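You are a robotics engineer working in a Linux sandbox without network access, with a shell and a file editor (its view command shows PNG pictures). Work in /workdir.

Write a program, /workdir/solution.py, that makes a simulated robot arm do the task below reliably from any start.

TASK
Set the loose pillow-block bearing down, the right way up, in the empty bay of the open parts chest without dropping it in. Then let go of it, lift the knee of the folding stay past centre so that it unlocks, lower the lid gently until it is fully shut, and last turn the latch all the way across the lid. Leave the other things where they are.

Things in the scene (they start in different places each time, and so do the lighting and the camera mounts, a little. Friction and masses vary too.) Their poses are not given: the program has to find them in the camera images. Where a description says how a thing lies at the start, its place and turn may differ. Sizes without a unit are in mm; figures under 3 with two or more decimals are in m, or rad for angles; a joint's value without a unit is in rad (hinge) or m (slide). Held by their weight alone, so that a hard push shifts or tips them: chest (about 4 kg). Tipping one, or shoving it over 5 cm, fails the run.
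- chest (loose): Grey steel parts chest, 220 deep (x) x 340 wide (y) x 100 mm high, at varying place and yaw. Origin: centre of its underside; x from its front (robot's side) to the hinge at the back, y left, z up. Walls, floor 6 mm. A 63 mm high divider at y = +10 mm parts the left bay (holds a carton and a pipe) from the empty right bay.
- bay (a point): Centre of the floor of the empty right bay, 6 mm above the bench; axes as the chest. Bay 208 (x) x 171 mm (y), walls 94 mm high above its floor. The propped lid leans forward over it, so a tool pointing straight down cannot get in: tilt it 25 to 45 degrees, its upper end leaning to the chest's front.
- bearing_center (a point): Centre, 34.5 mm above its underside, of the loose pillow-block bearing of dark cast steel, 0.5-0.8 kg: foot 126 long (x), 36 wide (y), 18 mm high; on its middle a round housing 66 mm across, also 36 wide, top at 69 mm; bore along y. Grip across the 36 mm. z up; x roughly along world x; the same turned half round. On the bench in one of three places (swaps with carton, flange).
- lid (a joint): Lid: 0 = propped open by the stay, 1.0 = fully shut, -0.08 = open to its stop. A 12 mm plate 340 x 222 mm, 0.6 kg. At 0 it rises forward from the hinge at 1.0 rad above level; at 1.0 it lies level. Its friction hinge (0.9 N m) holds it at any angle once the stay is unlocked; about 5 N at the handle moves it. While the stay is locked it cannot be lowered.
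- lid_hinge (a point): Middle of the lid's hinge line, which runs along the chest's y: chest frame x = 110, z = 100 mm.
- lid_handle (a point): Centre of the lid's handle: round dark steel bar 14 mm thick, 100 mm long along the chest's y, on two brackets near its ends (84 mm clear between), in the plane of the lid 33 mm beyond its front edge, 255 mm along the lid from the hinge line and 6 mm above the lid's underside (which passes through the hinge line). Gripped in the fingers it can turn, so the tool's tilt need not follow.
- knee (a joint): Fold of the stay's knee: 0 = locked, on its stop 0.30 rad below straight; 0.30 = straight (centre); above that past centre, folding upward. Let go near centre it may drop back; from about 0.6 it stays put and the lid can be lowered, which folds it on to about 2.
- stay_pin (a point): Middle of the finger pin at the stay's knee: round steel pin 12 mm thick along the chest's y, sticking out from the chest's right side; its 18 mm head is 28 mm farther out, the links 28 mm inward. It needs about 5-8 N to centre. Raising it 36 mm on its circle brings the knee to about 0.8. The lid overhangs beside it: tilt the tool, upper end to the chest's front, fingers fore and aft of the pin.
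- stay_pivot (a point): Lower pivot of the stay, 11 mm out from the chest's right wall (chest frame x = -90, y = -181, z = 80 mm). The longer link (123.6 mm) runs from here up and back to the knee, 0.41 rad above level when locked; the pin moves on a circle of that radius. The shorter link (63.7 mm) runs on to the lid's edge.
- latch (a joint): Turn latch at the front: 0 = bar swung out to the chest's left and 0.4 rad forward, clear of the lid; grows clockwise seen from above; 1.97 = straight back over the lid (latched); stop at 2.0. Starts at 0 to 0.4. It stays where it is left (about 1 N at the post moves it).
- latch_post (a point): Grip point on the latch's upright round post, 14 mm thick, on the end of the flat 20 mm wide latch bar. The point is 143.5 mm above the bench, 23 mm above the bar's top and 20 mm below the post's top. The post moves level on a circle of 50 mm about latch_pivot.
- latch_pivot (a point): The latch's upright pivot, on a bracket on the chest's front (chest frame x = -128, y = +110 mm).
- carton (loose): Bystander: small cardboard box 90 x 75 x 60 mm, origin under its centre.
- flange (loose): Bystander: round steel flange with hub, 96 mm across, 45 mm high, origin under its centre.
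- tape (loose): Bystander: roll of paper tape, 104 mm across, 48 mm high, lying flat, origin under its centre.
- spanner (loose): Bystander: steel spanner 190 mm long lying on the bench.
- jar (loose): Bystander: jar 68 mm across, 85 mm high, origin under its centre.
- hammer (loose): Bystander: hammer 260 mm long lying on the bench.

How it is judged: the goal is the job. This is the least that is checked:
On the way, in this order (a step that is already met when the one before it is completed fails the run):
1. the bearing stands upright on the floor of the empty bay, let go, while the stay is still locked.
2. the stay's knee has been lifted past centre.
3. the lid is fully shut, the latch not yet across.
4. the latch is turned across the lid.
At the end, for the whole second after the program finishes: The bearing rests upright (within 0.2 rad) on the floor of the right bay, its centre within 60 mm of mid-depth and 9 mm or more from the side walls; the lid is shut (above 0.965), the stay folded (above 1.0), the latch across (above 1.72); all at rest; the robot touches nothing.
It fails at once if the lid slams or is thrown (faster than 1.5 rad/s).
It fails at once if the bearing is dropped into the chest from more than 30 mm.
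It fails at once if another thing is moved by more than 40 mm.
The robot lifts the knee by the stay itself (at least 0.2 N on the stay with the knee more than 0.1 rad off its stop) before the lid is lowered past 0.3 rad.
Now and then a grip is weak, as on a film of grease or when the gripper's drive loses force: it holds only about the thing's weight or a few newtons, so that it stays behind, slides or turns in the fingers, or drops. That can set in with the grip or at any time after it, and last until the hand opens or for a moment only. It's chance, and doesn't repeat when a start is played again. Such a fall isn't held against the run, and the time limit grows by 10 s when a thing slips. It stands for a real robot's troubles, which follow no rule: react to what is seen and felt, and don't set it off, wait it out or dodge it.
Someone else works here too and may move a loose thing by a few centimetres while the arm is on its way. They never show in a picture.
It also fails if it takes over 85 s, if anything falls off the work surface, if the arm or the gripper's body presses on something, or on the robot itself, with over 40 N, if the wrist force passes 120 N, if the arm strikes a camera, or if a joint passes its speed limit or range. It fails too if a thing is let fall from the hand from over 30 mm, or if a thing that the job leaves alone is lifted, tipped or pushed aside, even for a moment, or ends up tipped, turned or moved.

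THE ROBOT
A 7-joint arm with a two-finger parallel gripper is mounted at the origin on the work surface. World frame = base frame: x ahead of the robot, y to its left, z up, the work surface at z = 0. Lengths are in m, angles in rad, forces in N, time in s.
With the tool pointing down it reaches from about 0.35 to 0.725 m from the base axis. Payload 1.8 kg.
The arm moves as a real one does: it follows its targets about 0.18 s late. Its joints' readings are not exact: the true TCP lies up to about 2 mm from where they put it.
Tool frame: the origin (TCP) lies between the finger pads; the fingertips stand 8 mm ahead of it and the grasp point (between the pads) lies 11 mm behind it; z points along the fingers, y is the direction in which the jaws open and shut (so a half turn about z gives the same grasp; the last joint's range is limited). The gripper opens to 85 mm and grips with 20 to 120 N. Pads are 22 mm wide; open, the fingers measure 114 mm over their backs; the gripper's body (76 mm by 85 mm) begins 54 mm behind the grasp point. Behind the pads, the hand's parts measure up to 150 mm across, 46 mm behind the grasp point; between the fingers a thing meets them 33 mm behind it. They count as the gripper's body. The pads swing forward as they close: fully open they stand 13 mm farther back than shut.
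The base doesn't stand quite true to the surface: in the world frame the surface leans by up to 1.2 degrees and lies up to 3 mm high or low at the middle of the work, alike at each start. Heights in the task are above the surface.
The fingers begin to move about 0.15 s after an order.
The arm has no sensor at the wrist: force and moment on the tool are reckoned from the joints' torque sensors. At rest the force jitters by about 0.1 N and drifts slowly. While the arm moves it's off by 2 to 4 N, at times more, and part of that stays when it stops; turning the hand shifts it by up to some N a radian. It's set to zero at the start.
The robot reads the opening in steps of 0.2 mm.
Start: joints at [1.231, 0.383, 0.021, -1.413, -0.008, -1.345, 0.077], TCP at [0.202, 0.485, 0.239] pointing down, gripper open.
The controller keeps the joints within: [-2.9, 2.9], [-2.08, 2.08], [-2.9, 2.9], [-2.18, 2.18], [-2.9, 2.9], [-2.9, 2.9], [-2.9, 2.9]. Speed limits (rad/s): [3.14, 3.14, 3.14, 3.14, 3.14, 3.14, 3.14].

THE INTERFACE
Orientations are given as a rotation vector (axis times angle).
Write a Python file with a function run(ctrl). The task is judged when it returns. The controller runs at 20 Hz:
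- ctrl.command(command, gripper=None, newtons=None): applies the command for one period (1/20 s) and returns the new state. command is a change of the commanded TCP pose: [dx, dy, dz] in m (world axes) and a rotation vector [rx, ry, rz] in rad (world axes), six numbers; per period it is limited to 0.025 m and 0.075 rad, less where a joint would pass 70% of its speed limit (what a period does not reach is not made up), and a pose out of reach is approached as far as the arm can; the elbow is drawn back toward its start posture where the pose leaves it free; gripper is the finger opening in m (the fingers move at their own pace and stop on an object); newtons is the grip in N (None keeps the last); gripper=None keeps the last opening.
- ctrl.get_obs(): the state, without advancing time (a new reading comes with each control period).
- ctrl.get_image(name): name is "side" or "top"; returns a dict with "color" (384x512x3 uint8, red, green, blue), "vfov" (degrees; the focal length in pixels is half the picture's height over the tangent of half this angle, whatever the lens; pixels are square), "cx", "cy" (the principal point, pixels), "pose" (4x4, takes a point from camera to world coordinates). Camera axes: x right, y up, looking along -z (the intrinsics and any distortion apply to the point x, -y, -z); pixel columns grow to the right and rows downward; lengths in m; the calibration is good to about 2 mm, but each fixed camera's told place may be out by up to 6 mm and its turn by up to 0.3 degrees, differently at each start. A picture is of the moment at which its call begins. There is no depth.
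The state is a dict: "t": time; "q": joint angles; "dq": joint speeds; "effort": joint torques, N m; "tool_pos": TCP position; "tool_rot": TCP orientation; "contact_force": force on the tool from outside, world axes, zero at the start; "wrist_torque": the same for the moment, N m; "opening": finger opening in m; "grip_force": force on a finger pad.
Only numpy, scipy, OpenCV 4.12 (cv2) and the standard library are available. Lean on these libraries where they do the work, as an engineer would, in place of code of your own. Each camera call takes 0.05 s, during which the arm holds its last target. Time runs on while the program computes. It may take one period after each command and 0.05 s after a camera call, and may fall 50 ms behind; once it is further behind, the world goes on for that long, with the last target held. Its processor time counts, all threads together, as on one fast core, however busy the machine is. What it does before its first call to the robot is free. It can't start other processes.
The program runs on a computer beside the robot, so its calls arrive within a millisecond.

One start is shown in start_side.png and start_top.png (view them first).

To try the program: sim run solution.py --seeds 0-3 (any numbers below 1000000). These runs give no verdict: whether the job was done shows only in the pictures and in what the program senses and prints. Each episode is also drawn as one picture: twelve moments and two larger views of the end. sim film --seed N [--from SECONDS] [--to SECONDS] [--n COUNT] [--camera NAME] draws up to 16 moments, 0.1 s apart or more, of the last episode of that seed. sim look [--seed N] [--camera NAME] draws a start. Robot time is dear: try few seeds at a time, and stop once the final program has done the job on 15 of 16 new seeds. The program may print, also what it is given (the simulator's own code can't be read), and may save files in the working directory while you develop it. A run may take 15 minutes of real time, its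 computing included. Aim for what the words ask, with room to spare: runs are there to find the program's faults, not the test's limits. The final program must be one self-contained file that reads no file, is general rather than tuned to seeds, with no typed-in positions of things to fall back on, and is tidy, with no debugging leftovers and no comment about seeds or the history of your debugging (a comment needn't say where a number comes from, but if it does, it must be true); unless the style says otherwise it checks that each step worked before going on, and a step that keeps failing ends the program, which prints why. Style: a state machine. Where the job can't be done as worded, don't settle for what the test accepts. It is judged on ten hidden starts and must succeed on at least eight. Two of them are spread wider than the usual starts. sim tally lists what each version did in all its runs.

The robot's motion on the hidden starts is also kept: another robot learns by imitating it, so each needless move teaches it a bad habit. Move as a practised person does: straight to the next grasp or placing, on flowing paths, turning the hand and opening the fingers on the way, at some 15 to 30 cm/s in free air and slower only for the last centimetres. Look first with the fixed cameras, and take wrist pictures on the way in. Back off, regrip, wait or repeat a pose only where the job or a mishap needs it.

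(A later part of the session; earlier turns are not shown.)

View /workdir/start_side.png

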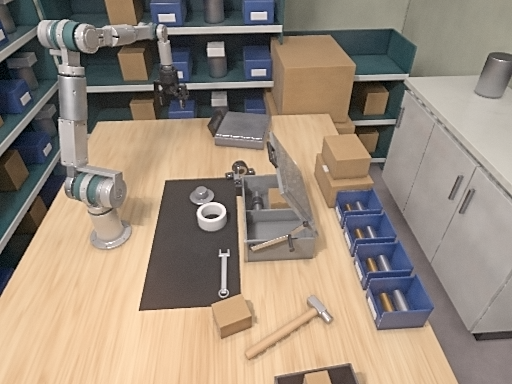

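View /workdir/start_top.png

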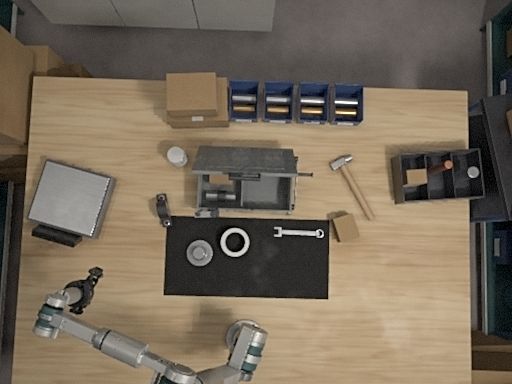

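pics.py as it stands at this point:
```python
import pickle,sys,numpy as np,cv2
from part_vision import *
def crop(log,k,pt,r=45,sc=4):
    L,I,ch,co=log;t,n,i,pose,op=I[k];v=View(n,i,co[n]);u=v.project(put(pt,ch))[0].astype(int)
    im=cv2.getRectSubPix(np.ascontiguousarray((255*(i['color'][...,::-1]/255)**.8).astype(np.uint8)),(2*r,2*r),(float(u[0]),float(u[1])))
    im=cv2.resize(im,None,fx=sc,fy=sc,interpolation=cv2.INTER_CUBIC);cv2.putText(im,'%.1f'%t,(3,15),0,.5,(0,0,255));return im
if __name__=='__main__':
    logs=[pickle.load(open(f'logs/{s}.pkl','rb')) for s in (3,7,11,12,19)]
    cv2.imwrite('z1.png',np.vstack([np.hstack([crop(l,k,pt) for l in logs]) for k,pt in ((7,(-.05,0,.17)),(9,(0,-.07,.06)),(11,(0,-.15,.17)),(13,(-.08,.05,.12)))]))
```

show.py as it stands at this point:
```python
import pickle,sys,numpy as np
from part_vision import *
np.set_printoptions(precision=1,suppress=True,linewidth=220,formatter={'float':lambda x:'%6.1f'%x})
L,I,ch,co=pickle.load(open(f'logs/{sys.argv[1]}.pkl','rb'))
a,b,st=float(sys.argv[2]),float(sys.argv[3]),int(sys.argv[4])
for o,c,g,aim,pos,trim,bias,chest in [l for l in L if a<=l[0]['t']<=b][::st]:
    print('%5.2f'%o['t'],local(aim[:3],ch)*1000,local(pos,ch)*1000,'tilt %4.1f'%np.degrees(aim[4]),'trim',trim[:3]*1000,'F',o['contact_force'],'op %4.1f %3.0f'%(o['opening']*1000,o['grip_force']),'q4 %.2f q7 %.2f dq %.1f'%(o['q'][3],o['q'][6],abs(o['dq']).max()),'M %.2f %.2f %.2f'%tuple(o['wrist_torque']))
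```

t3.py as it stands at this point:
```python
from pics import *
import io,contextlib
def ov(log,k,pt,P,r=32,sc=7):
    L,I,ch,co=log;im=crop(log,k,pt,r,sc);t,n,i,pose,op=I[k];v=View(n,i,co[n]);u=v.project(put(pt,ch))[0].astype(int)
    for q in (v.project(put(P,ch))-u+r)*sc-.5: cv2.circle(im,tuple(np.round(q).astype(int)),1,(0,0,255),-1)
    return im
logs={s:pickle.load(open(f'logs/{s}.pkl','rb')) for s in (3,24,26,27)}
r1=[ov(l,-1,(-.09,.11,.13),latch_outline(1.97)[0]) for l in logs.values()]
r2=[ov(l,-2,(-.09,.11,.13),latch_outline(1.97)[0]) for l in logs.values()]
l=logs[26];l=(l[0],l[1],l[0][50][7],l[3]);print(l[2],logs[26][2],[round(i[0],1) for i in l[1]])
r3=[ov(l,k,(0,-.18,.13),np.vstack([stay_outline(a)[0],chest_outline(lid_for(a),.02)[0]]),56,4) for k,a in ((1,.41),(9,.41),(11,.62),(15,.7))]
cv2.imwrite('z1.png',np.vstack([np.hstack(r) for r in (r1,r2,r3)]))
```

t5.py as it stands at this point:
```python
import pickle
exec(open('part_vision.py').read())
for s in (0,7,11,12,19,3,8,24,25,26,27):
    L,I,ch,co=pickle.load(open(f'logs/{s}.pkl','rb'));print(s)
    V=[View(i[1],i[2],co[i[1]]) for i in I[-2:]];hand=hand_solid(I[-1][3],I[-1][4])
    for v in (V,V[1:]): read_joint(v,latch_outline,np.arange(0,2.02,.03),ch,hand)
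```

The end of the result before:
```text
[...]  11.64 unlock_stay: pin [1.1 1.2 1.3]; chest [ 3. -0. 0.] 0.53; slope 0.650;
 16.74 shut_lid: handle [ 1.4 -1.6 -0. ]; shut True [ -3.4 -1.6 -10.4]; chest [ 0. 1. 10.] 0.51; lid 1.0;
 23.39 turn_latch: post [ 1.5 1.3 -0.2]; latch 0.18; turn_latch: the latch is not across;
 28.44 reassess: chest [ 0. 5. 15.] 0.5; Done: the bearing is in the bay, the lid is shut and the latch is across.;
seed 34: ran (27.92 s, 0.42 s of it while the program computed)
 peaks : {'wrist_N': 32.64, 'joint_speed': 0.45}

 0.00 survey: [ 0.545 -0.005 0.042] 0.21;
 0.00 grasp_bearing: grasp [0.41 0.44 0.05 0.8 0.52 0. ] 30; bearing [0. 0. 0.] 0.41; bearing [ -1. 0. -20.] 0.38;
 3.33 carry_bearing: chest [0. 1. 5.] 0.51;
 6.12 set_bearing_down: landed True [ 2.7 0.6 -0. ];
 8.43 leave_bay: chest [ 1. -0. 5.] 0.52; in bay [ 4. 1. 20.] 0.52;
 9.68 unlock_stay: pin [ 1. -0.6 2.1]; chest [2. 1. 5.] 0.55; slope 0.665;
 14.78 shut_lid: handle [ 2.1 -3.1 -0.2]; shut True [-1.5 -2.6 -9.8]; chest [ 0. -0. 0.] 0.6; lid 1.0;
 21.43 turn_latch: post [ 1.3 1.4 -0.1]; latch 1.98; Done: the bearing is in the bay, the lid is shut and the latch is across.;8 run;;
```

```bash
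cd /workdir; cat > t3.py <<'E'
from pics import *
def ov(log,k,pt,P,r=32,sc=7):
    L,I,ch,co=log;im=crop(log,k,pt,r,sc);t,n,i,pose,op=I[k];v=View(n,i,co[n]);u=v.project(put(pt,ch))[0].astype(int)
    for q in (v.project(put(P,ch))-u+r)*sc-.5: cv2.circle(im,tuple(np.round(q).astype(int)),1,(0,0,255),-1)
    return im
G=lambda s:pickle.load(open(f'logs/{s}.pkl','rb'))
if __name__=='__main__':
  l=G(28);P=BEARING_OUTLINE[0]+[0,BAY,.006] if 0 else BEARING_OUTLINE[0][::3]+[0,-.076,.006]
  r1=[ov(l,k,(0,-.08,.05),P) for k in (8,9,12,13)]
  l=G(33);r2=[ov(l,k,(-.09,.11,.13),latch_outline(a)[0]) for k,a in ((-3,1.97),(-3,.18))]+[ov(G(32),9,(0,-.08,.05),P),ov(G(5) if 0 else G(19),9,(0,-.08,.05),P)]
  r3=[ov(G(s),k,(0,-.18,.13),stay_outline(a)[0],56,4) for s,k,a in ((30,11,.65),(33,13,.65),(34,11,.665),(29,11,.665))]
  cv2.imwrite('z1.png',np.vstack([np.hstack(r) for r in (r1,r2,r3)]))
E
python3 t3.py;  python3 show.py 34 11.6 21.6 2|cut -c1-140
```

View /workdir/z1.png

```text
11.62 [  23.4 -211.0  129.3] [  24.5 -210.9  131.2] tilt 38.0 trim [   2.1    0.9   -0.1] F [   2.5    1.0    1.7] op 36.0   0 q4 -1.70 q7 0
11.72 [  23.4 -211.0  129.3] [  25.7 -211.2  130.5] tilt 38.0 trim [   2.1    0.9   -0.1] F [   2.7    1.0    1.2] op 36.0   0 q4 -1.70 q7 0
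11.82 [  23.4 -211.0  129.3] [  26.5 -211.6  129.8] tilt 38.0 trim [   2.1    0.9   -0.1] F [   3.1    1.0    1.2] op 22.7   0 q4 -1.70 q7 0
11.93 [  23.4 -211.0  129.3] [  26.7 -211.6  128.8] tilt 38.0 trim [   2.1    0.9   -0.1] F [   2.7    2.5    0.1] op 10.4  49 q4 -1.70 q7 0
12.03 [  23.4 -211.0  129.3] [  25.2 -211.7  127.9] tilt 38.0 trim [   2.1    0.9   -0.1] F [   3.9    1.2   -0.9] op 10.4  49 q4 -1.71 q7 0
12.12 [  25.1 -211.7  128.1] [  25.2 -211.7  127.9] tilt 38.0 trim [   2.1    0.9   -0.1] F [   3.1    1.0   -0.8] op 10.4  49 q4 -1.71 q7 0
12.22 [  24.5 -211.7  129.4] [  25.3 -211.7  127.8] tilt 38.0 trim [   2.1    0.9   -0.1] F [   0.2    1.8    0.9] op 10.4  49 q4 -1.71 q7 0
12.32 [  23.0 -211.7  132.6] [  25.3 -211.7  127.8] tilt 38.0 trim [   2.1    0.9   -0.1] F [   2.1    1.1   -2.5] op 10.4  49 q4 -1.71 q7 0
12.43 [  20.9 -211.7  136.8] [  25.1 -211.7  128.2] tilt 38.0 trim [   2.1    0.9   -0.1] F [   4.7    0.5   -7.3] op 10.4  49 q4 -1.71 q7 0
12.53 [  18.4 -211.7  141.1] [  24.2 -211.7  130.2] tilt 38.0 trim [   2.1    0.9   -0.1] F [   3.8    0.5   -8.1] op 10.4  49 q4 -1.71 q7 0
12.62 [  15.8 -211.7  145.3] [  22.2 -211.7  134.5] tilt 38.0 trim [   2.1    0.9   -0.1] F [   3.0    0.3   -8.1] op 10.4  49 q4 -1.72 q7 0
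12.72 [  13.0 -211.7  149.3] [  19.8 -211.7  139.1] tilt 38.0 trim [   2.1    0.9   -0.1] F [   1.2    1.2   -7.2] op 10.4  49 q4 -1.72 q7 0
12.82 [  10.0 -211.7  153.2] [  17.1 -211.6  143.8] tilt 38.0 trim [   2.1    0.9   -0.1] F [   2.1    1.1  -10.8] op 10.4  48 q4 -1.72 q7 0
12.93 [   7.4 -211.7  156.2] [  14.6 -211.6  147.7] tilt 38.0 trim [   2.1    0.9   -0.1] F [   3.4   -0.2  -10.9] op 10.4  48 q4 -1.73 q7 0
13.03 [   6.1 -211.7  157.6] [  12.0 -211.6  151.6] tilt 38.0 trim [   2.1    0.9   -0.1] F [   3.8    0.3  -11.2] op 10.4  49 q4 -1.73 q7 0
13.12 [   5.7 -211.7  157.8] [   9.6 -211.6  154.8] tilt 38.0 trim [   2.1    0.9   -0.1] F [   3.9    0.6  -12.3] op 10.4  48 q4 -1.74 q7 0
13.22 [   5.6 -211.7  157.7] [   8.3 -211.6  156.4] tilt 38.0 trim [   2.1    0.9   -0.1] F [   3.6    1.6  -12.9] op 10.4  48 q4 -1.74 q7 0
13.32 [   5.6 -211.7  157.7] [   7.8 -211.6  157.0] tilt 38.0 trim [   2.1    0.9   -0.1] F [   0.9    2.0   -3.3] op 16.3   1 q4 -1.74 q7 0
13.43 [   5.6 -211.7  157.7] [   9.9 -211.3  162.0] tilt 38.0 trim [   2.1    0.9   -0.1] F [   2.8    1.5    0.0] op 29.6   0 q4 -1.74 q7 0
13.53 [   5.0 -211.8  158.5] [  12.0 -207.7  162.5] tilt 38.0 trim [   1.9    0.8   -0.2] F [   4.6    1.0    0.4] op 29.9   0 q4 -1.74 q7 0
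13.62 [   1.9 -212.6  162.6] [  12.2 -206.0  161.8] tilt 38.0 trim [   1.6    0.5   -0.4] F [   4.7    2.1    0.4] op 29.9   0 q4 -1.74 q7 0
13.72 [  -4.4 -214.2  171.0] [   8.8 -209.4  161.1] tilt 38.0 trim [   1.4    0.3   -0.5] F [   4.7    1.5   -0.0] op 29.9   0 q4 -1.74 q7 0
13.82 [ -12.8 -215.8  181.9] [   3.7 -213.3  164.2] tilt 37.8 trim [   1.3    0.3   -0.6] F [   5.0    2.1   -1.0] op 29.9   0 q4 -1.75 q7 0
13.93 [ -23.5 -215.4  195.1] [  -2.9 -215.7  171.0] tilt 36.5 trim [   1.2    0.4   -0.7] F [   4.1    2.8   -1.2] op 29.9   0 q4 -1.75 q7 0
14.03 [ -36.9 -212.5  211.1] [ -10.2 -215.3  181.2] tilt 33.9 trim [   1.2    0.5   -0.7] F [   3.1    0.8   -2.2] op 29.9   0 q4 -1.75 q7 0
14.12 [ -51.7 -208.4  228.4] [ -21.9 -216.9  193.5] tilt 30.6 trim [   1.2    0.5   -0.8] F [   3.0    0.6   -0.4] op 29.9   0 q4 -1.75 q7 0
14.22 [ -66.6 -204.3  245.8] [ -34.8 -213.5  208.2] tilt 27.4 trim [   1.2    0.6   -0.8] F [   5.3    0.0   -0.4] op 29.9   0 q4 -1.75 q7 0
14.32 [ -81.2 -199.9  263.1] [ -49.2 -206.0  222.8] tilt 24.1 trim [   1.3    0.5   -0.8] F [   4.3    1.2    0.1] op 29.9   0 q4 -1.75 q7 0
14.43 [ -92.0 -192.3  279.1] [ -63.2 -200.6  239.7] tilt 21.4 trim [   1.3    0.3   -0.7] F [   3.6    1.7   -0.4] op 29.9   0 q4 -1.73 q7 0
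14.53 [ -94.9 -177.5  292.1] [ -76.8 -195.6  256.8] tilt 20.0 trim [   1.3    0.0   -0.6] F [   3.9    1.4    0.1] op 29.9   0 q4 -1.71 q7 0
14.72 [ -91.4 -157.1  302.8] [ -90.6 -184.7  279.5] tilt 19.4 trim [   1.3   -0.2   -0.5] F [   2.3    0.1   -0.4] op 29.9   0 q4 -1.69 q7 1
14.82 [ -86.4 -135.4  313.0] [ -92.3 -167.7  292.0] tilt 19.1 trim [   1.2   -0.4   -0.4] F [   2.9    1.1   -0.2] op 29.9   0 q4 -1.68 q7 1
14.93 [ -81.5 -113.8  323.2] [ -92.6 -157.5  299.6] tilt 18.7 trim [   1.3   -0.5   -0.3] F [   2.2   -0.6   -1.1] op 29.9   0 q4 -1.68 q7 1
15.03 [ -76.5  -92.1  333.4] [ -90.1 -142.4  309.1] tilt 18.4 trim [   1.4   -0.4   -0.2] F [   3.5    1.7   -0.4] op 36.0   0 q4 -1.66 q7 1
15.12 [ -71.6  -70.4  343.6] [ -83.8 -117.7  318.9] tilt 18.1 trim [   1.5   -0.5   -0.1] F [   3.8    0.2   -0.0] op 36.0   0 q4 -1.65 q7 1
15.22 [ -66.7  -48.7  353.8] [ -77.6  -92.7  329.0] tilt 17.7 trim [   1.5   -0.7   -0.0] F [   2.6   -0.3   -1.1] op 36.0   0 q4 -1.63 q7 1
15.32 [ -61.7  -27.4  363.6] [ -72.6  -69.7  339.1] tilt 17.4 trim [   1.5   -1.0    0.1] F [   2.0    1.3   -0.4] op 36.0   0 q4 -1.61 q7 1
15.43 [ -56.8  -10.1  368.4] [ -68.0  -48.6  349.2] tilt 17.1 trim [   1.5   -1.3    0.2] F [   1.5    0.3   -0.6] op 36.0   0 q4 -1.58 q7 1
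15.53 [ -52.1   -1.6  363.4] [ -63.7  -28.2  359.1] tilt 17.0 trim [   1.5   -1.5    0.2] F [   2.1    1.8   -1.3] op 36.0   0 q4 -1.56 q7 1
15.62 [ -48.0   -0.0  351.9] [ -59.1   -9.5  364.5] tilt 17.0 trim [   1.6   -1.9    0.2] F [   2.6    2.4   -0.1] op 36.0   0 q4 -1.55 q7 1
15.72 [ -44.2    0.0  339.6] [ -55.1   -1.4  361.8] tilt 17.0 trim [   1.7   -2.1    0.3] F [   2.8    2.1    1.3] op 36.0   0 q4 -1.55 q7 1
15.82 [ -40.9   -0.0  328.6] [ -48.1   -1.5  355.8] tilt 17.0 trim [   1.7   -2.1    0.2] F [   1.8    2.5    1.5] op 36.0   0 q4 -1.56 q7 1
15.93 [ -38.4    0.0  320.3] [ -43.7   -1.2  343.7] tilt 17.0 trim [   1.6   -2.1    0.2] F [   0.5    1.9    1.2] op 36.0   0 q4 -1.58 q7 1
16.02 [ -36.6   -0.0  314.5] [ -40.4   -2.2  332.4] tilt 17.0 trim [   1.5   -2.0    0.2] F [   1.6    0.9   -0.1] op 36.0   0 q4 -1.60 q7 1
16.12 [ -35.5   -0.0  311.0] [ -37.9   -3.8  323.5] tilt 17.0 trim [   1.4   -1.8    0.1] F [   2.2    0.4   -0.1] op 36.0   0 q4 -1.61 q7 1
16.23 [ -35.2   -0.0  309.8] [ -36.0   -3.2  317.0] tilt 17.0 trim [   1.4   -1.7    0.1] F [   2.2    0.4   -0.2] op 36.0   0 q4 -1.61 q7 1
16.32 [ -35.1   -0.0  309.7] [ -34.7   -1.6  313.0] tilt 17.0 trim [   1.3   -1.6    0.1] F [   2.4    0.2   -0.7] op 36.0   0 q4 -1.62 q7 1
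16.43 [ -35.1   -0.0  309.7] [ -34.2   -1.9  311.2] tilt 17.0 trim [   1.3   -1.5    0.1] F [   1.9    0.3   -0.4] op 36.0   0 q4 -1.62 q7 1
16.52 [ -35.1   -0.0  309.7] [ -34.0   -1.9  310.6] tilt 17.0 trim [   1.3   -1.5    0.1] F [   1.9    0.4   -0.4] op 30.1   0 q4 -1.62 q7 1
16.62 [ -35.1   -0.0  309.7] [ -34.0   -2.1  310.4] tilt 17.0 trim [   1.3   -1.5    0.1] F [   3.4    0.9   -1.5] op 15.2   1 q4 -1.62 q7 1
16.73 [ -35.1   -0.0  309.7] [ -32.2   -2.1  310.9] tilt 17.0 trim [   1.3   -1.5    0.1] F [   3.3    0.5   -0.5] op 13.0  26 q4 -1.62 q7 1
16.82 [ -32.3   -2.1  310.8] [ -32.2   -2.1  310.9] tilt 16.9 trim [   1.3   -1.5    0.1] F [   4.7    0.6    0.1] op 13.0  26 q4 -1.62 q7 1
16.93 [ -33.7   -2.1  309.8] [ -33.1   -2.1  310.2] tilt 16.8 trim [   1.3   -1.5    0.1] F [   3.2    1.8    3.2] op 13.0  26 q4 -1.62 q7 1
17.02 [ -38.8   -2.1  306.0] [ -33.4   -2.1  310.1] tilt 16.4 trim [   1.3   -1.5    0.1] F [   3.0    1.6    4.1] op 13.0  26 q4 -1.61 q7 1
17.12 [ -47.2   -2.1  299.4] [ -33.4   -2.1  310.1] tilt 15.6 trim [   1.3   -1.5    0.1] F [   2.4    1.7    7.2] op 13.0  26 q4 -1.62 q7 1
17.23 [ -56.6   -2.1  291.7] [ -35.6   -2.1  308.5] tilt 14.8 trim [   1.3   -1.5    0.1] F [   1.4    2.2   10.9] op 13.1  27 q4 -1.63 q7 1
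17.32 [ -65.7   -2.1  283.6] [ -42.9   -2.1  303.0] tilt 13.9 trim [   1.3   -1.5    0.1] F [   0.2    3.0   10.5] op 13.1  27 q4 -1.65 q7 1
17.43 [ -74.5   -2.1  275.1] [ -52.8   -2.2  294.8] tilt 13.0 trim [   1.3   -1.5    0.1] F [  -0.5    3.3    7.9] op 13.1  27 q4 -1.68 q7 1
17.52 [ -82.7   -2.1  266.1] [ -61.9   -2.2  286.5] tilt 12.2 trim [   1.3   -1.5    0.1] F [   0.5    2.0    7.1] op 13.1  27 q4 -1.71 q7 1
17.62 [ -90.5   -2.1  256.6] [ -70.7   -2.2  277.7] tilt 11.3 trim [   1.3   -1.5    0.1] F [   0.1    2.0    5.6] op 13.1  27 q4 -1.73 q7 1
17.73 [ -97.7   -2.1  246.8] [ -79.1   -2.2  268.5] tilt 10.4 trim [   1.3   -1.5    0.1] F [  -0.3    1.3    4.1] op 13.1  27 q4 -1.76 q7 1
17.82 [-104.5   -2.1  236.6] [ -87.1   -2.2  258.9] tilt  9.6 trim [   1.3   -1.5    0.1] F [  -0.1    3.1    5.1] op 13.1  28 q4 -1.79 q7 1
17.93 [-110.8   -2.1  226.2] [ -94.4   -2.3  249.2] tilt  8.7 trim [   1.3   -1.5    0.1] F [   0.9    2.7    3.2] op 13.1  28 q4 -1.81 q7 1
18.02 [-116.5   -2.1  215.3] [-101.0   -2.3  239.7] tilt  7.8 trim [   1.3   -1.5    0.1] F [   1.6    1.8    4.0] op 13.1  28 q4 -1.84 q7 1
18.12 [-121.6   -2.1  204.2] [-107.5   -2.3  229.4] tilt  7.0 trim [   1.3   -1.5    0.1] F [   1.9    2.8    4.2] op 13.1  28 q4 -1.86 q7 1
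18.23 [-126.3   -2.1  192.9] [-113.9   -2.4  218.1] tilt  6.1 trim [   1.3   -1.5    0.1] F [   1.6    3.2    3.6] op 13.1  28 q4 -1.88 q7 1
18.32 [-130.3   -2.1  181.4] [-119.7   -2.4  206.6] tilt  5.3 trim [   1.3   -1.5    0.1] F [  -0.6    2.8    4.5] op 13.1  28 q4 -1.90 q7 1
18.43 [-133.9   -2.1  169.7] [-124.9   -2.4  194.9] tilt  4.4 trim [   1.3   -1.5    0.1] F [  -0.9    2.6    4.3] op 13.1  29 q4 -1.92 q7 1
18.52 [-137.0   -2.1  157.9] [-129.6   -2.4  183.2] tilt  3.5 trim [   1.3   -1.5    0.1] F [  -3.0    3.2    4.3] op 13.1  29 q4 -1.94 q7 1
18.62 [-139.4   -2.1  146.9] [-133.7   -2.5  171.3] tilt  2.7 trim [   1.3   -1.5    0.1] F [  -3.8    4.4    4.0] op 13.1  29 q4 -1.96 q7 1
18.73 [-141.0   -2.0  138.1] [-137.2   -2.5  159.5] tilt  2.1 trim [   1.3   -1.5    0.1] F [  -3.8    4.8    4.3] op 13.1  29 q4 -1.97 q7 1
18.82 [-142.1   -1.9  131.4] [-139.9   -2.5  148.7] tilt  1.6 trim [   1.3   -1.5    0.1] F [  -4.6    4.8    3.7] op 13.1  29 q4 -1.98 q7 1
18.93 [-142.9   -1.9  125.7] [-141.8   -2.5  139.6] tilt  1.2 trim [   1.3   -1.5    0.1] F [  -4.6    4.4    3.6] op 13.1  30 q4 -1.99 q7 1
19.02 [-143.5   -1.8  121.3] [-143.1   -2.5  132.3] tilt  0.9 trim [   1.3   -1.5    0.1] F [  -3.8    4.8    3.2] op 13.1  30 q4 -1.99 q7 1
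19.12 [-143.8   -1.8  118.1] [-144.1   -2.5  126.3] tilt  0.7 trim [   1.3   -1.5    0.1] F [  -3.2    4.7    1.4] op 13.1  30 q4 -2.00 q7 1
19.23 [-143.9   -1.8  115.6] [-144.7   -2.5  121.6] tilt  0.5 trim [   1.3   -1.5    0.1] F [  -3.5    3.8    2.2] op 13.1  30 q4 -2.00 q7 1
19.32 [-144.0   -1.8  113.0] [-145.1   -2.5  118.1] tilt  0.3 trim [   1.3   -1.5    0.1] F [  -3.2    4.6    2.2] op 13.1  30 q4 -2.00 q7 1
19.43 [-144.1   -1.8  110.5] [-145.5   -2.5  115.1] tilt  0.1 trim [   1.3   -1.5    0.1] F [  -4.0    5.3    2.4] op 13.1  30 q4 -2.00 q7 1
19.52 [-144.2   -1.8  107.9] [-145.7   -2.5  112.4] tilt  0.0 trim [   1.3   -1.5    0.1] F [  -3.9    4.6    2.0] op 13.1  30 q4 -2.00 q7 1
19.62 [-144.2   -1.8  105.4] [-146.0   -2.5  109.8] tilt  0.0 trim [   1.3   -1.5    0.1] F [  -4.4    4.0    1.9] op 13.1  30 q4 -2.01 q7 1
19.73 [-144.2   -1.8  102.8] [-146.2   -2.5  107.2] tilt  0.0 trim [   1.3   -1.5    0.1] F [  -4.5    4.2    1.8] op 13.1  30 q4 -2.01 q7 1
19.82 [-144.2   -1.8  100.3] [-146.3   -2.5  104.6] tilt  0.0 trim [   1.3   -1.5    0.1] F [  -5.3    4.2    1.4] op 13.1  30 q4 -2.01 q7 1
19.93 [-144.2   -1.8   97.7] [-146.5   -2.5  102.0] tilt  0.0 trim [   1.3   -1.5    0.1] F [  -4.3    3.6    1.1] op 13.1  30 q4 -2.01 q7 1
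20.02 [-144.1   -1.8   95.2] [-146.6   -2.5   99.4] tilt  0.0 trim [   1.3   -1.5    0.1] F [  -5.2    4.2    1.4] op 13.1  30 q4 -2.02 q7 1
20.12 [-144.0   -1.8   92.6] [-146.6   -2.5   96.8] tilt  0.0 trim [   1.3   -1.5    0.1] F [  -8.0    4.9   12.0] op 13.1  31 q4 -2.02 q7 1
20.23 [-146.7   -2.5   96.2] [-146.7   -2.5   96.2] tilt  0.0 trim [   1.3   -1.5    0.1] F [ -13.2    6.4   28.1] op 13.1  32 q4 -2.02 q7 1
20.32 [-146.7   -2.5   96.2] [-146.7   -2.5   95.9] tilt  0.0 trim [   1.3   -1.5    0.1] F [ -10.7    6.4   25.8] op 13.1  32 q4 -2.02 q7 1
20.43 [-146.7   -2.5   96.2] [-144.9   -5.8   94.5] tilt  0.0 trim [   1.3   -1.5    0.1] F [   2.3    3.1   -0.6] op 25.3   0 q4 -2.02 q7 1
20.52 [-146.7   -2.5   97.2] [-145.8  -10.4   94.7] tilt  0.0 trim [   1.2   -1.3    0.1] F [  -0.5   -0.3   -0.8] op 25.9   0 q4 -2.02 q7 1
20.62 [-146.7   -2.5  102.8] [-145.4   -6.2   94.5] tilt  0.0 trim [   1.2   -1.1    0.2] F [   1.3    0.1   -1.3] op 25.9   0 q4 -2.02 q7 1
20.73 [-146.7   -2.5  114.2] [-147.4   -5.2   95.7] tilt  0.0 trim [   1.2   -0.9    0.3] F [   1.2   -0.3   -0.3] op 25.9   0 q4 -2.02 q7 1
20.82 [-146.6   -2.2  128.2] [-149.6   -5.1  101.5] tilt  0.0 trim [   1.3   -0.8    0.4] F [   1.3    0.5   -1.7] op 25.9   0 q4 -2.01 q7 1
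20.93 [-146.4    2.4  141.5] [-147.6   -4.5  112.6] tilt  0.0 trim [   1.4   -0.6    0.4] F [   1.1    1.7   -2.2] op 25.9   0 q4 -1.99 q7 1
21.02 [-145.6   16.5  152.6] [-146.8   -3.2  125.4] tilt  0.0 trim [   1.4   -0.5    0.3] F [   1.9    1.0   -1.5] op 25.9   0 q4 -1.98 q7 1
21.12 [-144.3   37.9  162.1] [-146.7    0.4  138.1] tilt  0.0 trim [   1.4   -0.4    0.3] F [  -0.1   -0.6   -1.0] op 25.9   0 q4 -1.96 q7 1
21.27 [-143.0   61.0  171.2] [-146.4   11.3  149.4] tilt  0.0 trim [   1.4   -0.2    0.3] F [   1.7    0.4   -0.8] op 25.9   0 q4 -1.94 q7 1
21.43 [-141.7   84.1  180.4] [-142.8   50.0  165.5] tilt  0.0 trim [   1.4   -0.2    0.3] F [   0.2    2.0   -1.0] op 25.9   0 q4 -1.92 q7 1
21.52 [-140.4  107.1  189.5] [-141.6   61.6  171.8] tilt  0.0 trim [   1.3   -0.3    0.3] F [   2.1    0.7   -2.4] op 25.9   0 q4 -1.91 q7 1
```

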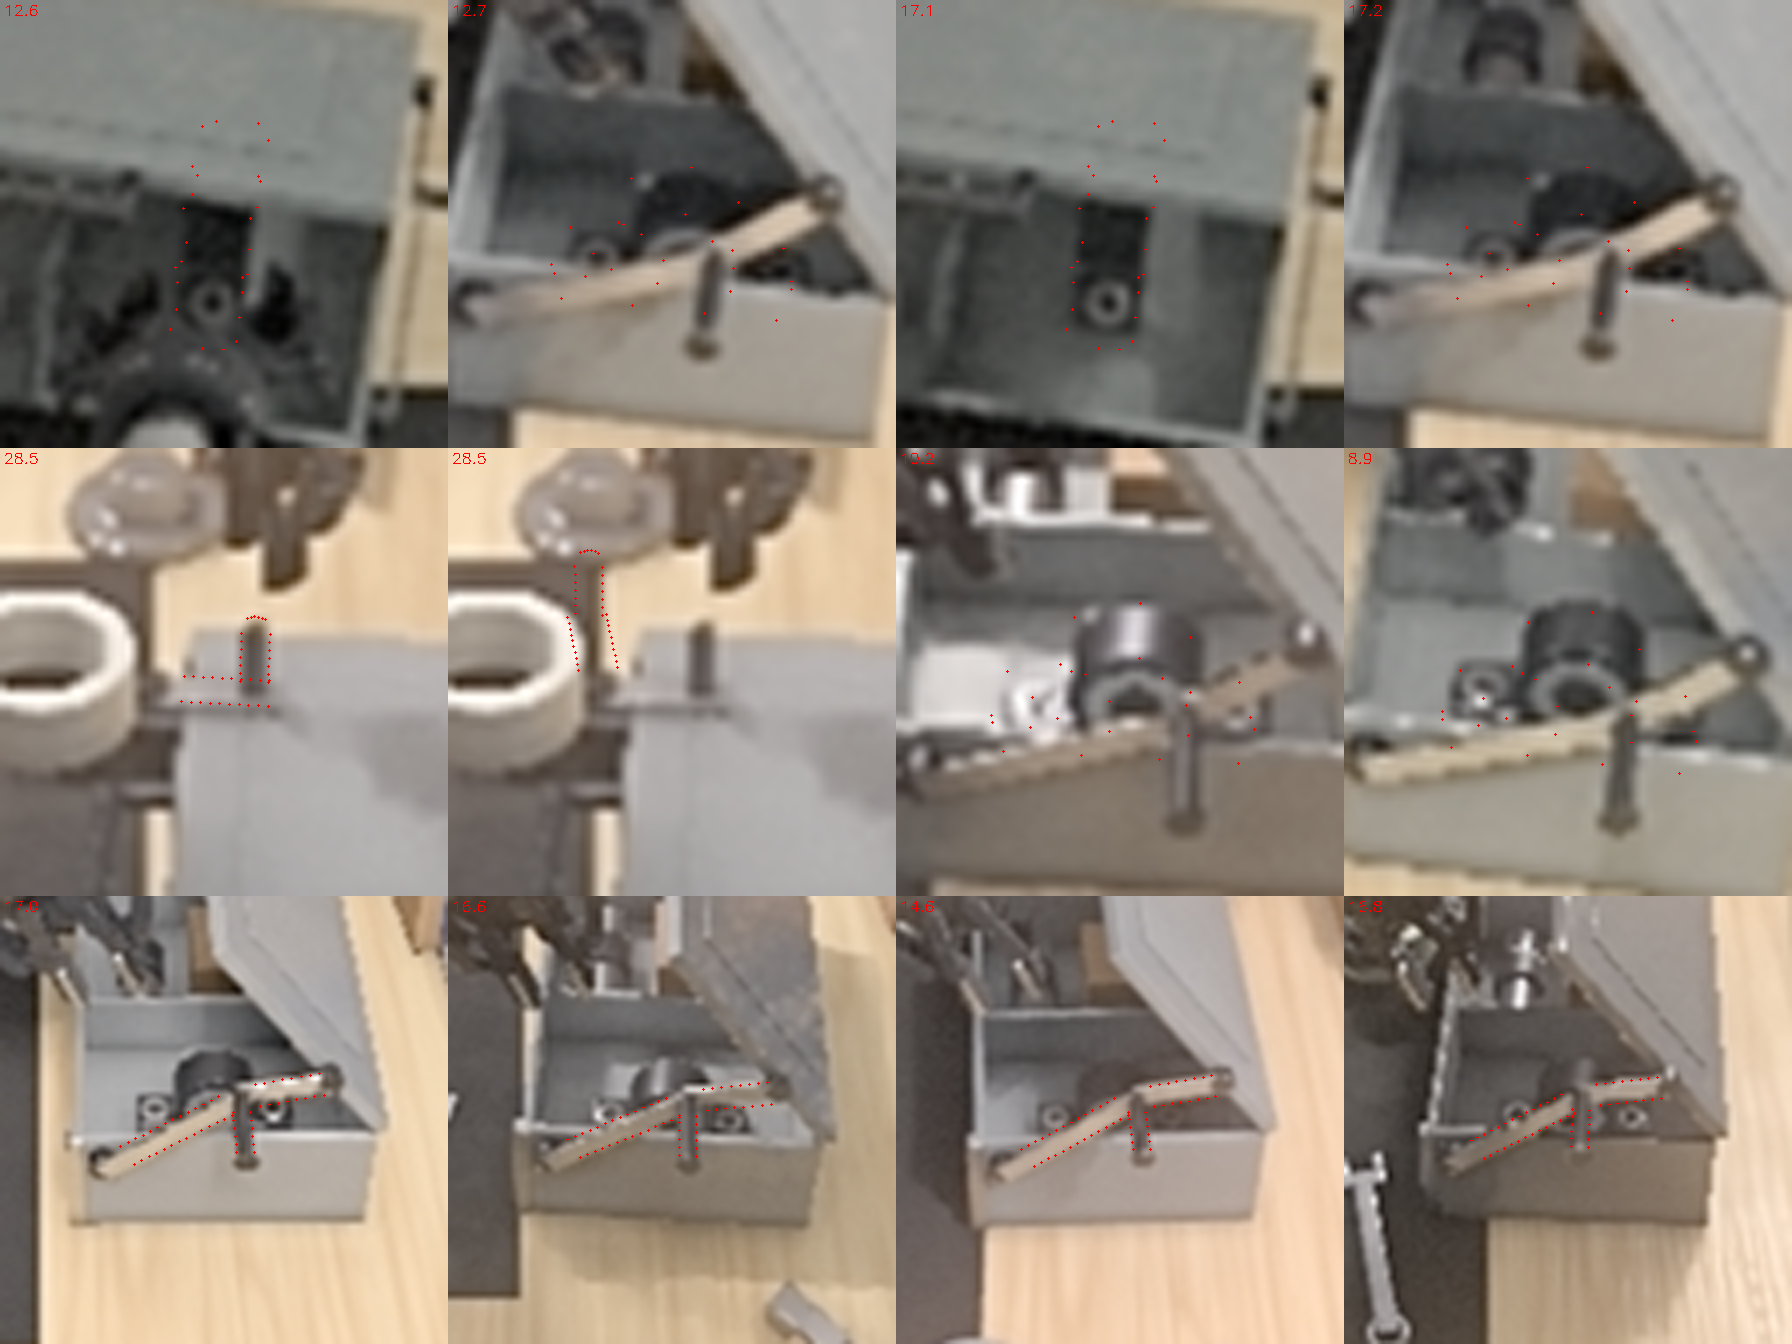

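```bash
cd /workdir; cat > t6.py <<'E'
import time,pickle
exec(''.join(l for l in open('part_vision.py') if '# DEV' not in l))
np.set_printoptions(precision=0,suppress=True,linewidth=200)
for a in (.41,.5,.55,.6,.63,.65,.68,.7,.72,.74,.75):
    l=lid_for(a);d=stay_top(l)-knee_at(a);print(a,'lid %.3f knee %.2f rise %.0f'%(l,.3+a-np.arctan2(d[2],d[0]),(knee_at(a)-knee_at(.41))[2]*1000))
rng=np.random.default_rng(0)
for s in (0,7,11,12,19,25,26,28,29,30,32,34):
    L,I,ch,co=pickle.load(open(f'logs/{s}.pkl','rb'));ch0=L[5][7];msg=''
    V=lambda k:[View(i[1],i[2],co[i[1]]) for i in I[k:k+2]]
    H=lambda k:hand_solid(I[k+1][3],I[k+1][4])
    if s==26: ch0=np.array([.570,-.050,-.064])
    B=put_solid(chest_solid(0)+stay_solid(.41),ch0);b=find_bearing(V(0),(.5,0),(.28,.66),0,B)[0];c=put((0,-.076,0),ch0)[0,:2]
    msg+='top-only '+' '.join('%.2f'%fit_bearing(V(k)[:1],b,0,B+H(k))[1] for k in (2,4))
    msg+=' | empty '+' '.join('%.2f'%find_bearing(v,c,(.1,.085),FLOOR,B)[1] for v in (V(0)[:1],V(0)[1:]))
    for k in (8,10): msg+=' | full '+' '.join('%.2f'%find_bearing(v,c,(.1,.085),FLOOR,put_solid(chest_solid(0)+stay_solid(.41 if k==8 or s==28 else .68),ch0)+H(k))[1] for v in (V(k)[:1],V(k)[1:]))
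    for k,lid in ((6,0),(8,0),(10,.05),(12,1)):
        if s in(26,28) and k>8: break
        off=ch0+rng.uniform(-1,1,3)*[.04,.04,.1];v=V(k)[1:];p,sc=find_chest(v,off,(.048,.048,.12),lid,H(k));f=chest_score(v,ch0,lid,H(k))
        msg+=' |%s %.2f %.2f'%((p-ch0)*1000,sc,f(ch0[None])[0])
    print(s,msg)
E
python3 t6.py
```

```text
0.41 lid 0.000 knee -0.00 rise 0
0.5 lid -0.023 knee 0.27 rise 10
0.55 lid -0.020 knee 0.41 rise 15
0.6 lid -0.006 knee 0.56 rise 21
0.63 lid 0.008 knee 0.65 rise 24
0.65 lid 0.020 knee 0.71 rise 26
0.68 lid 0.041 knee 0.80 rise 28
0.7 lid 0.058 knee 0.86 rise 30
0.72 lid 0.077 knee 0.92 rise 32
0.74 lid 0.098 knee 0.99 rise 34
0.75 lid 0.110 knee 1.02 rise 35
0 top-only 0.50 0.57 | empty 0.12 0.15 | full 0.21 0.59 | full 0.36 0.59 |[ 1. -0. -7.] 0.56 0.55 |[-1.  1.  8.] 0.58 0.57 |[-1.  0. 19.] 0.54 0.49 |[-0.  1. 16.] 0.58 0.53
7 top-only 0.47 0.43 | empty 0.18 0.14 | full 0.13 0.58 | full 0.35 0.46 |[-1. -1. 16.] 0.56 0.57 |[ 0. -2.  3.] 0.56 0.54 |[  2.   2. -19.] 0.54 0.50 |[  1.   8. -16.] 0.60 0.54
11 top-only 0.45 0.45 | empty 0.12 0.19 | full 0.20 0.45 | full 0.29 0.59 |[ 0.  0. -1.] 0.51 0.50 |[-1. -2.  5.] 0.51 0.49 |[-1.  0. 22.] 0.49 0.44 |[ 2.  7. 12.] 0.51 0.47
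12 top-only 0.56 0.57 | empty 0.07 0.07 | full 0.21 0.58 | full 0.27 0.64 |[ -3.  -1. -38.] 0.46 0.48 |[-0. -0.  9.] 0.51 0.50 |[ 1. -1. 13.] 0.48 0.47 |[  0.  -3. -20.] 0.51 0.48
19 top-only 0.44 0.40 | empty 0.16 0.05 | full 0.14 0.57 | full 0.25 0.53 |[-1. -3.  2.] 0.47 0.46 |[-1.  6. -3.] 0.48 0.50 |[-3. -0. 25.] 0.48 0.44 |[ 1. -4. 20.] 0.52 0.49
25 top-only 0.44 0.40 | empty 0.06 0.09 | full 0.22 0.55 | full 0.25 0.57 |[-1.  1.  3.] 0.52 0.51 |[-1.  1.  9.] 0.55 0.53 |[-0.  3. -2.] 0.51 0.52 |[-0.  2. -5.] 0.54 0.57
26 top-only 0.52 0.50 | empty 0.06 0.09 | full 0.19 0.48 | full 0.25 0.57 |[ 2. -1. -0.] 0.52 0.50 |[ 2.  1. -1.] 0.55 0.54
28 top-only 0.58 0.54 | empty 0.21 0.16 | full 0.31 0.21 | full 0.53 0.13 |[  1.   2. -13.] 0.49 0.48 |[-1.  2. -3.] 0.54 0.51
29 top-only 0.53 0.53 | empty 0.10 0.10 | full 0.14 0.59 | full 0.25 0.55 |[ 1. -1.  7.] 0.45 0.45 |[0. 1. 6.] 0.49 0.47 |[ 0. -0.  3.] 0.49 0.48 |[  2.   0. -29.] 0.52 0.49
30 top-only 0.48 0.51 | empty 0.13 0.08 | full 0.16 0.56 | full 0.25 0.66 |[-1.  0. 13.] 0.48 0.45 |[-1.  1. 16.] 0.49 0.48 |[ 1. -1. 18.] 0.47 0.41 |[ 0. -3. 16.] 0.51 0.50
32 top-only 0.44 0.48 | empty 0.21 0.07 | full 0.29 0.39 | full 0.38 0.49 |[-0. -2. -2.] 0.49 0.50 |[-5.  9.  3.] 0.43 0.48 |[-0. -3. 21.] 0.50 0.48 |[-0.  8. -7.] 0.57 0.50
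34 top-only 0.49 0.48 | empty 0.05 0.06 | full 0.09 0.53 | full 0.16 0.34 |[ 0. -1. -2.] 0.50 0.50 |[-0.  1.  8.] 0.52 0.51 |[ 1. -2. -0.] 0.50 0.48 |[-1. -2.  1.] 0.60 0.58
```

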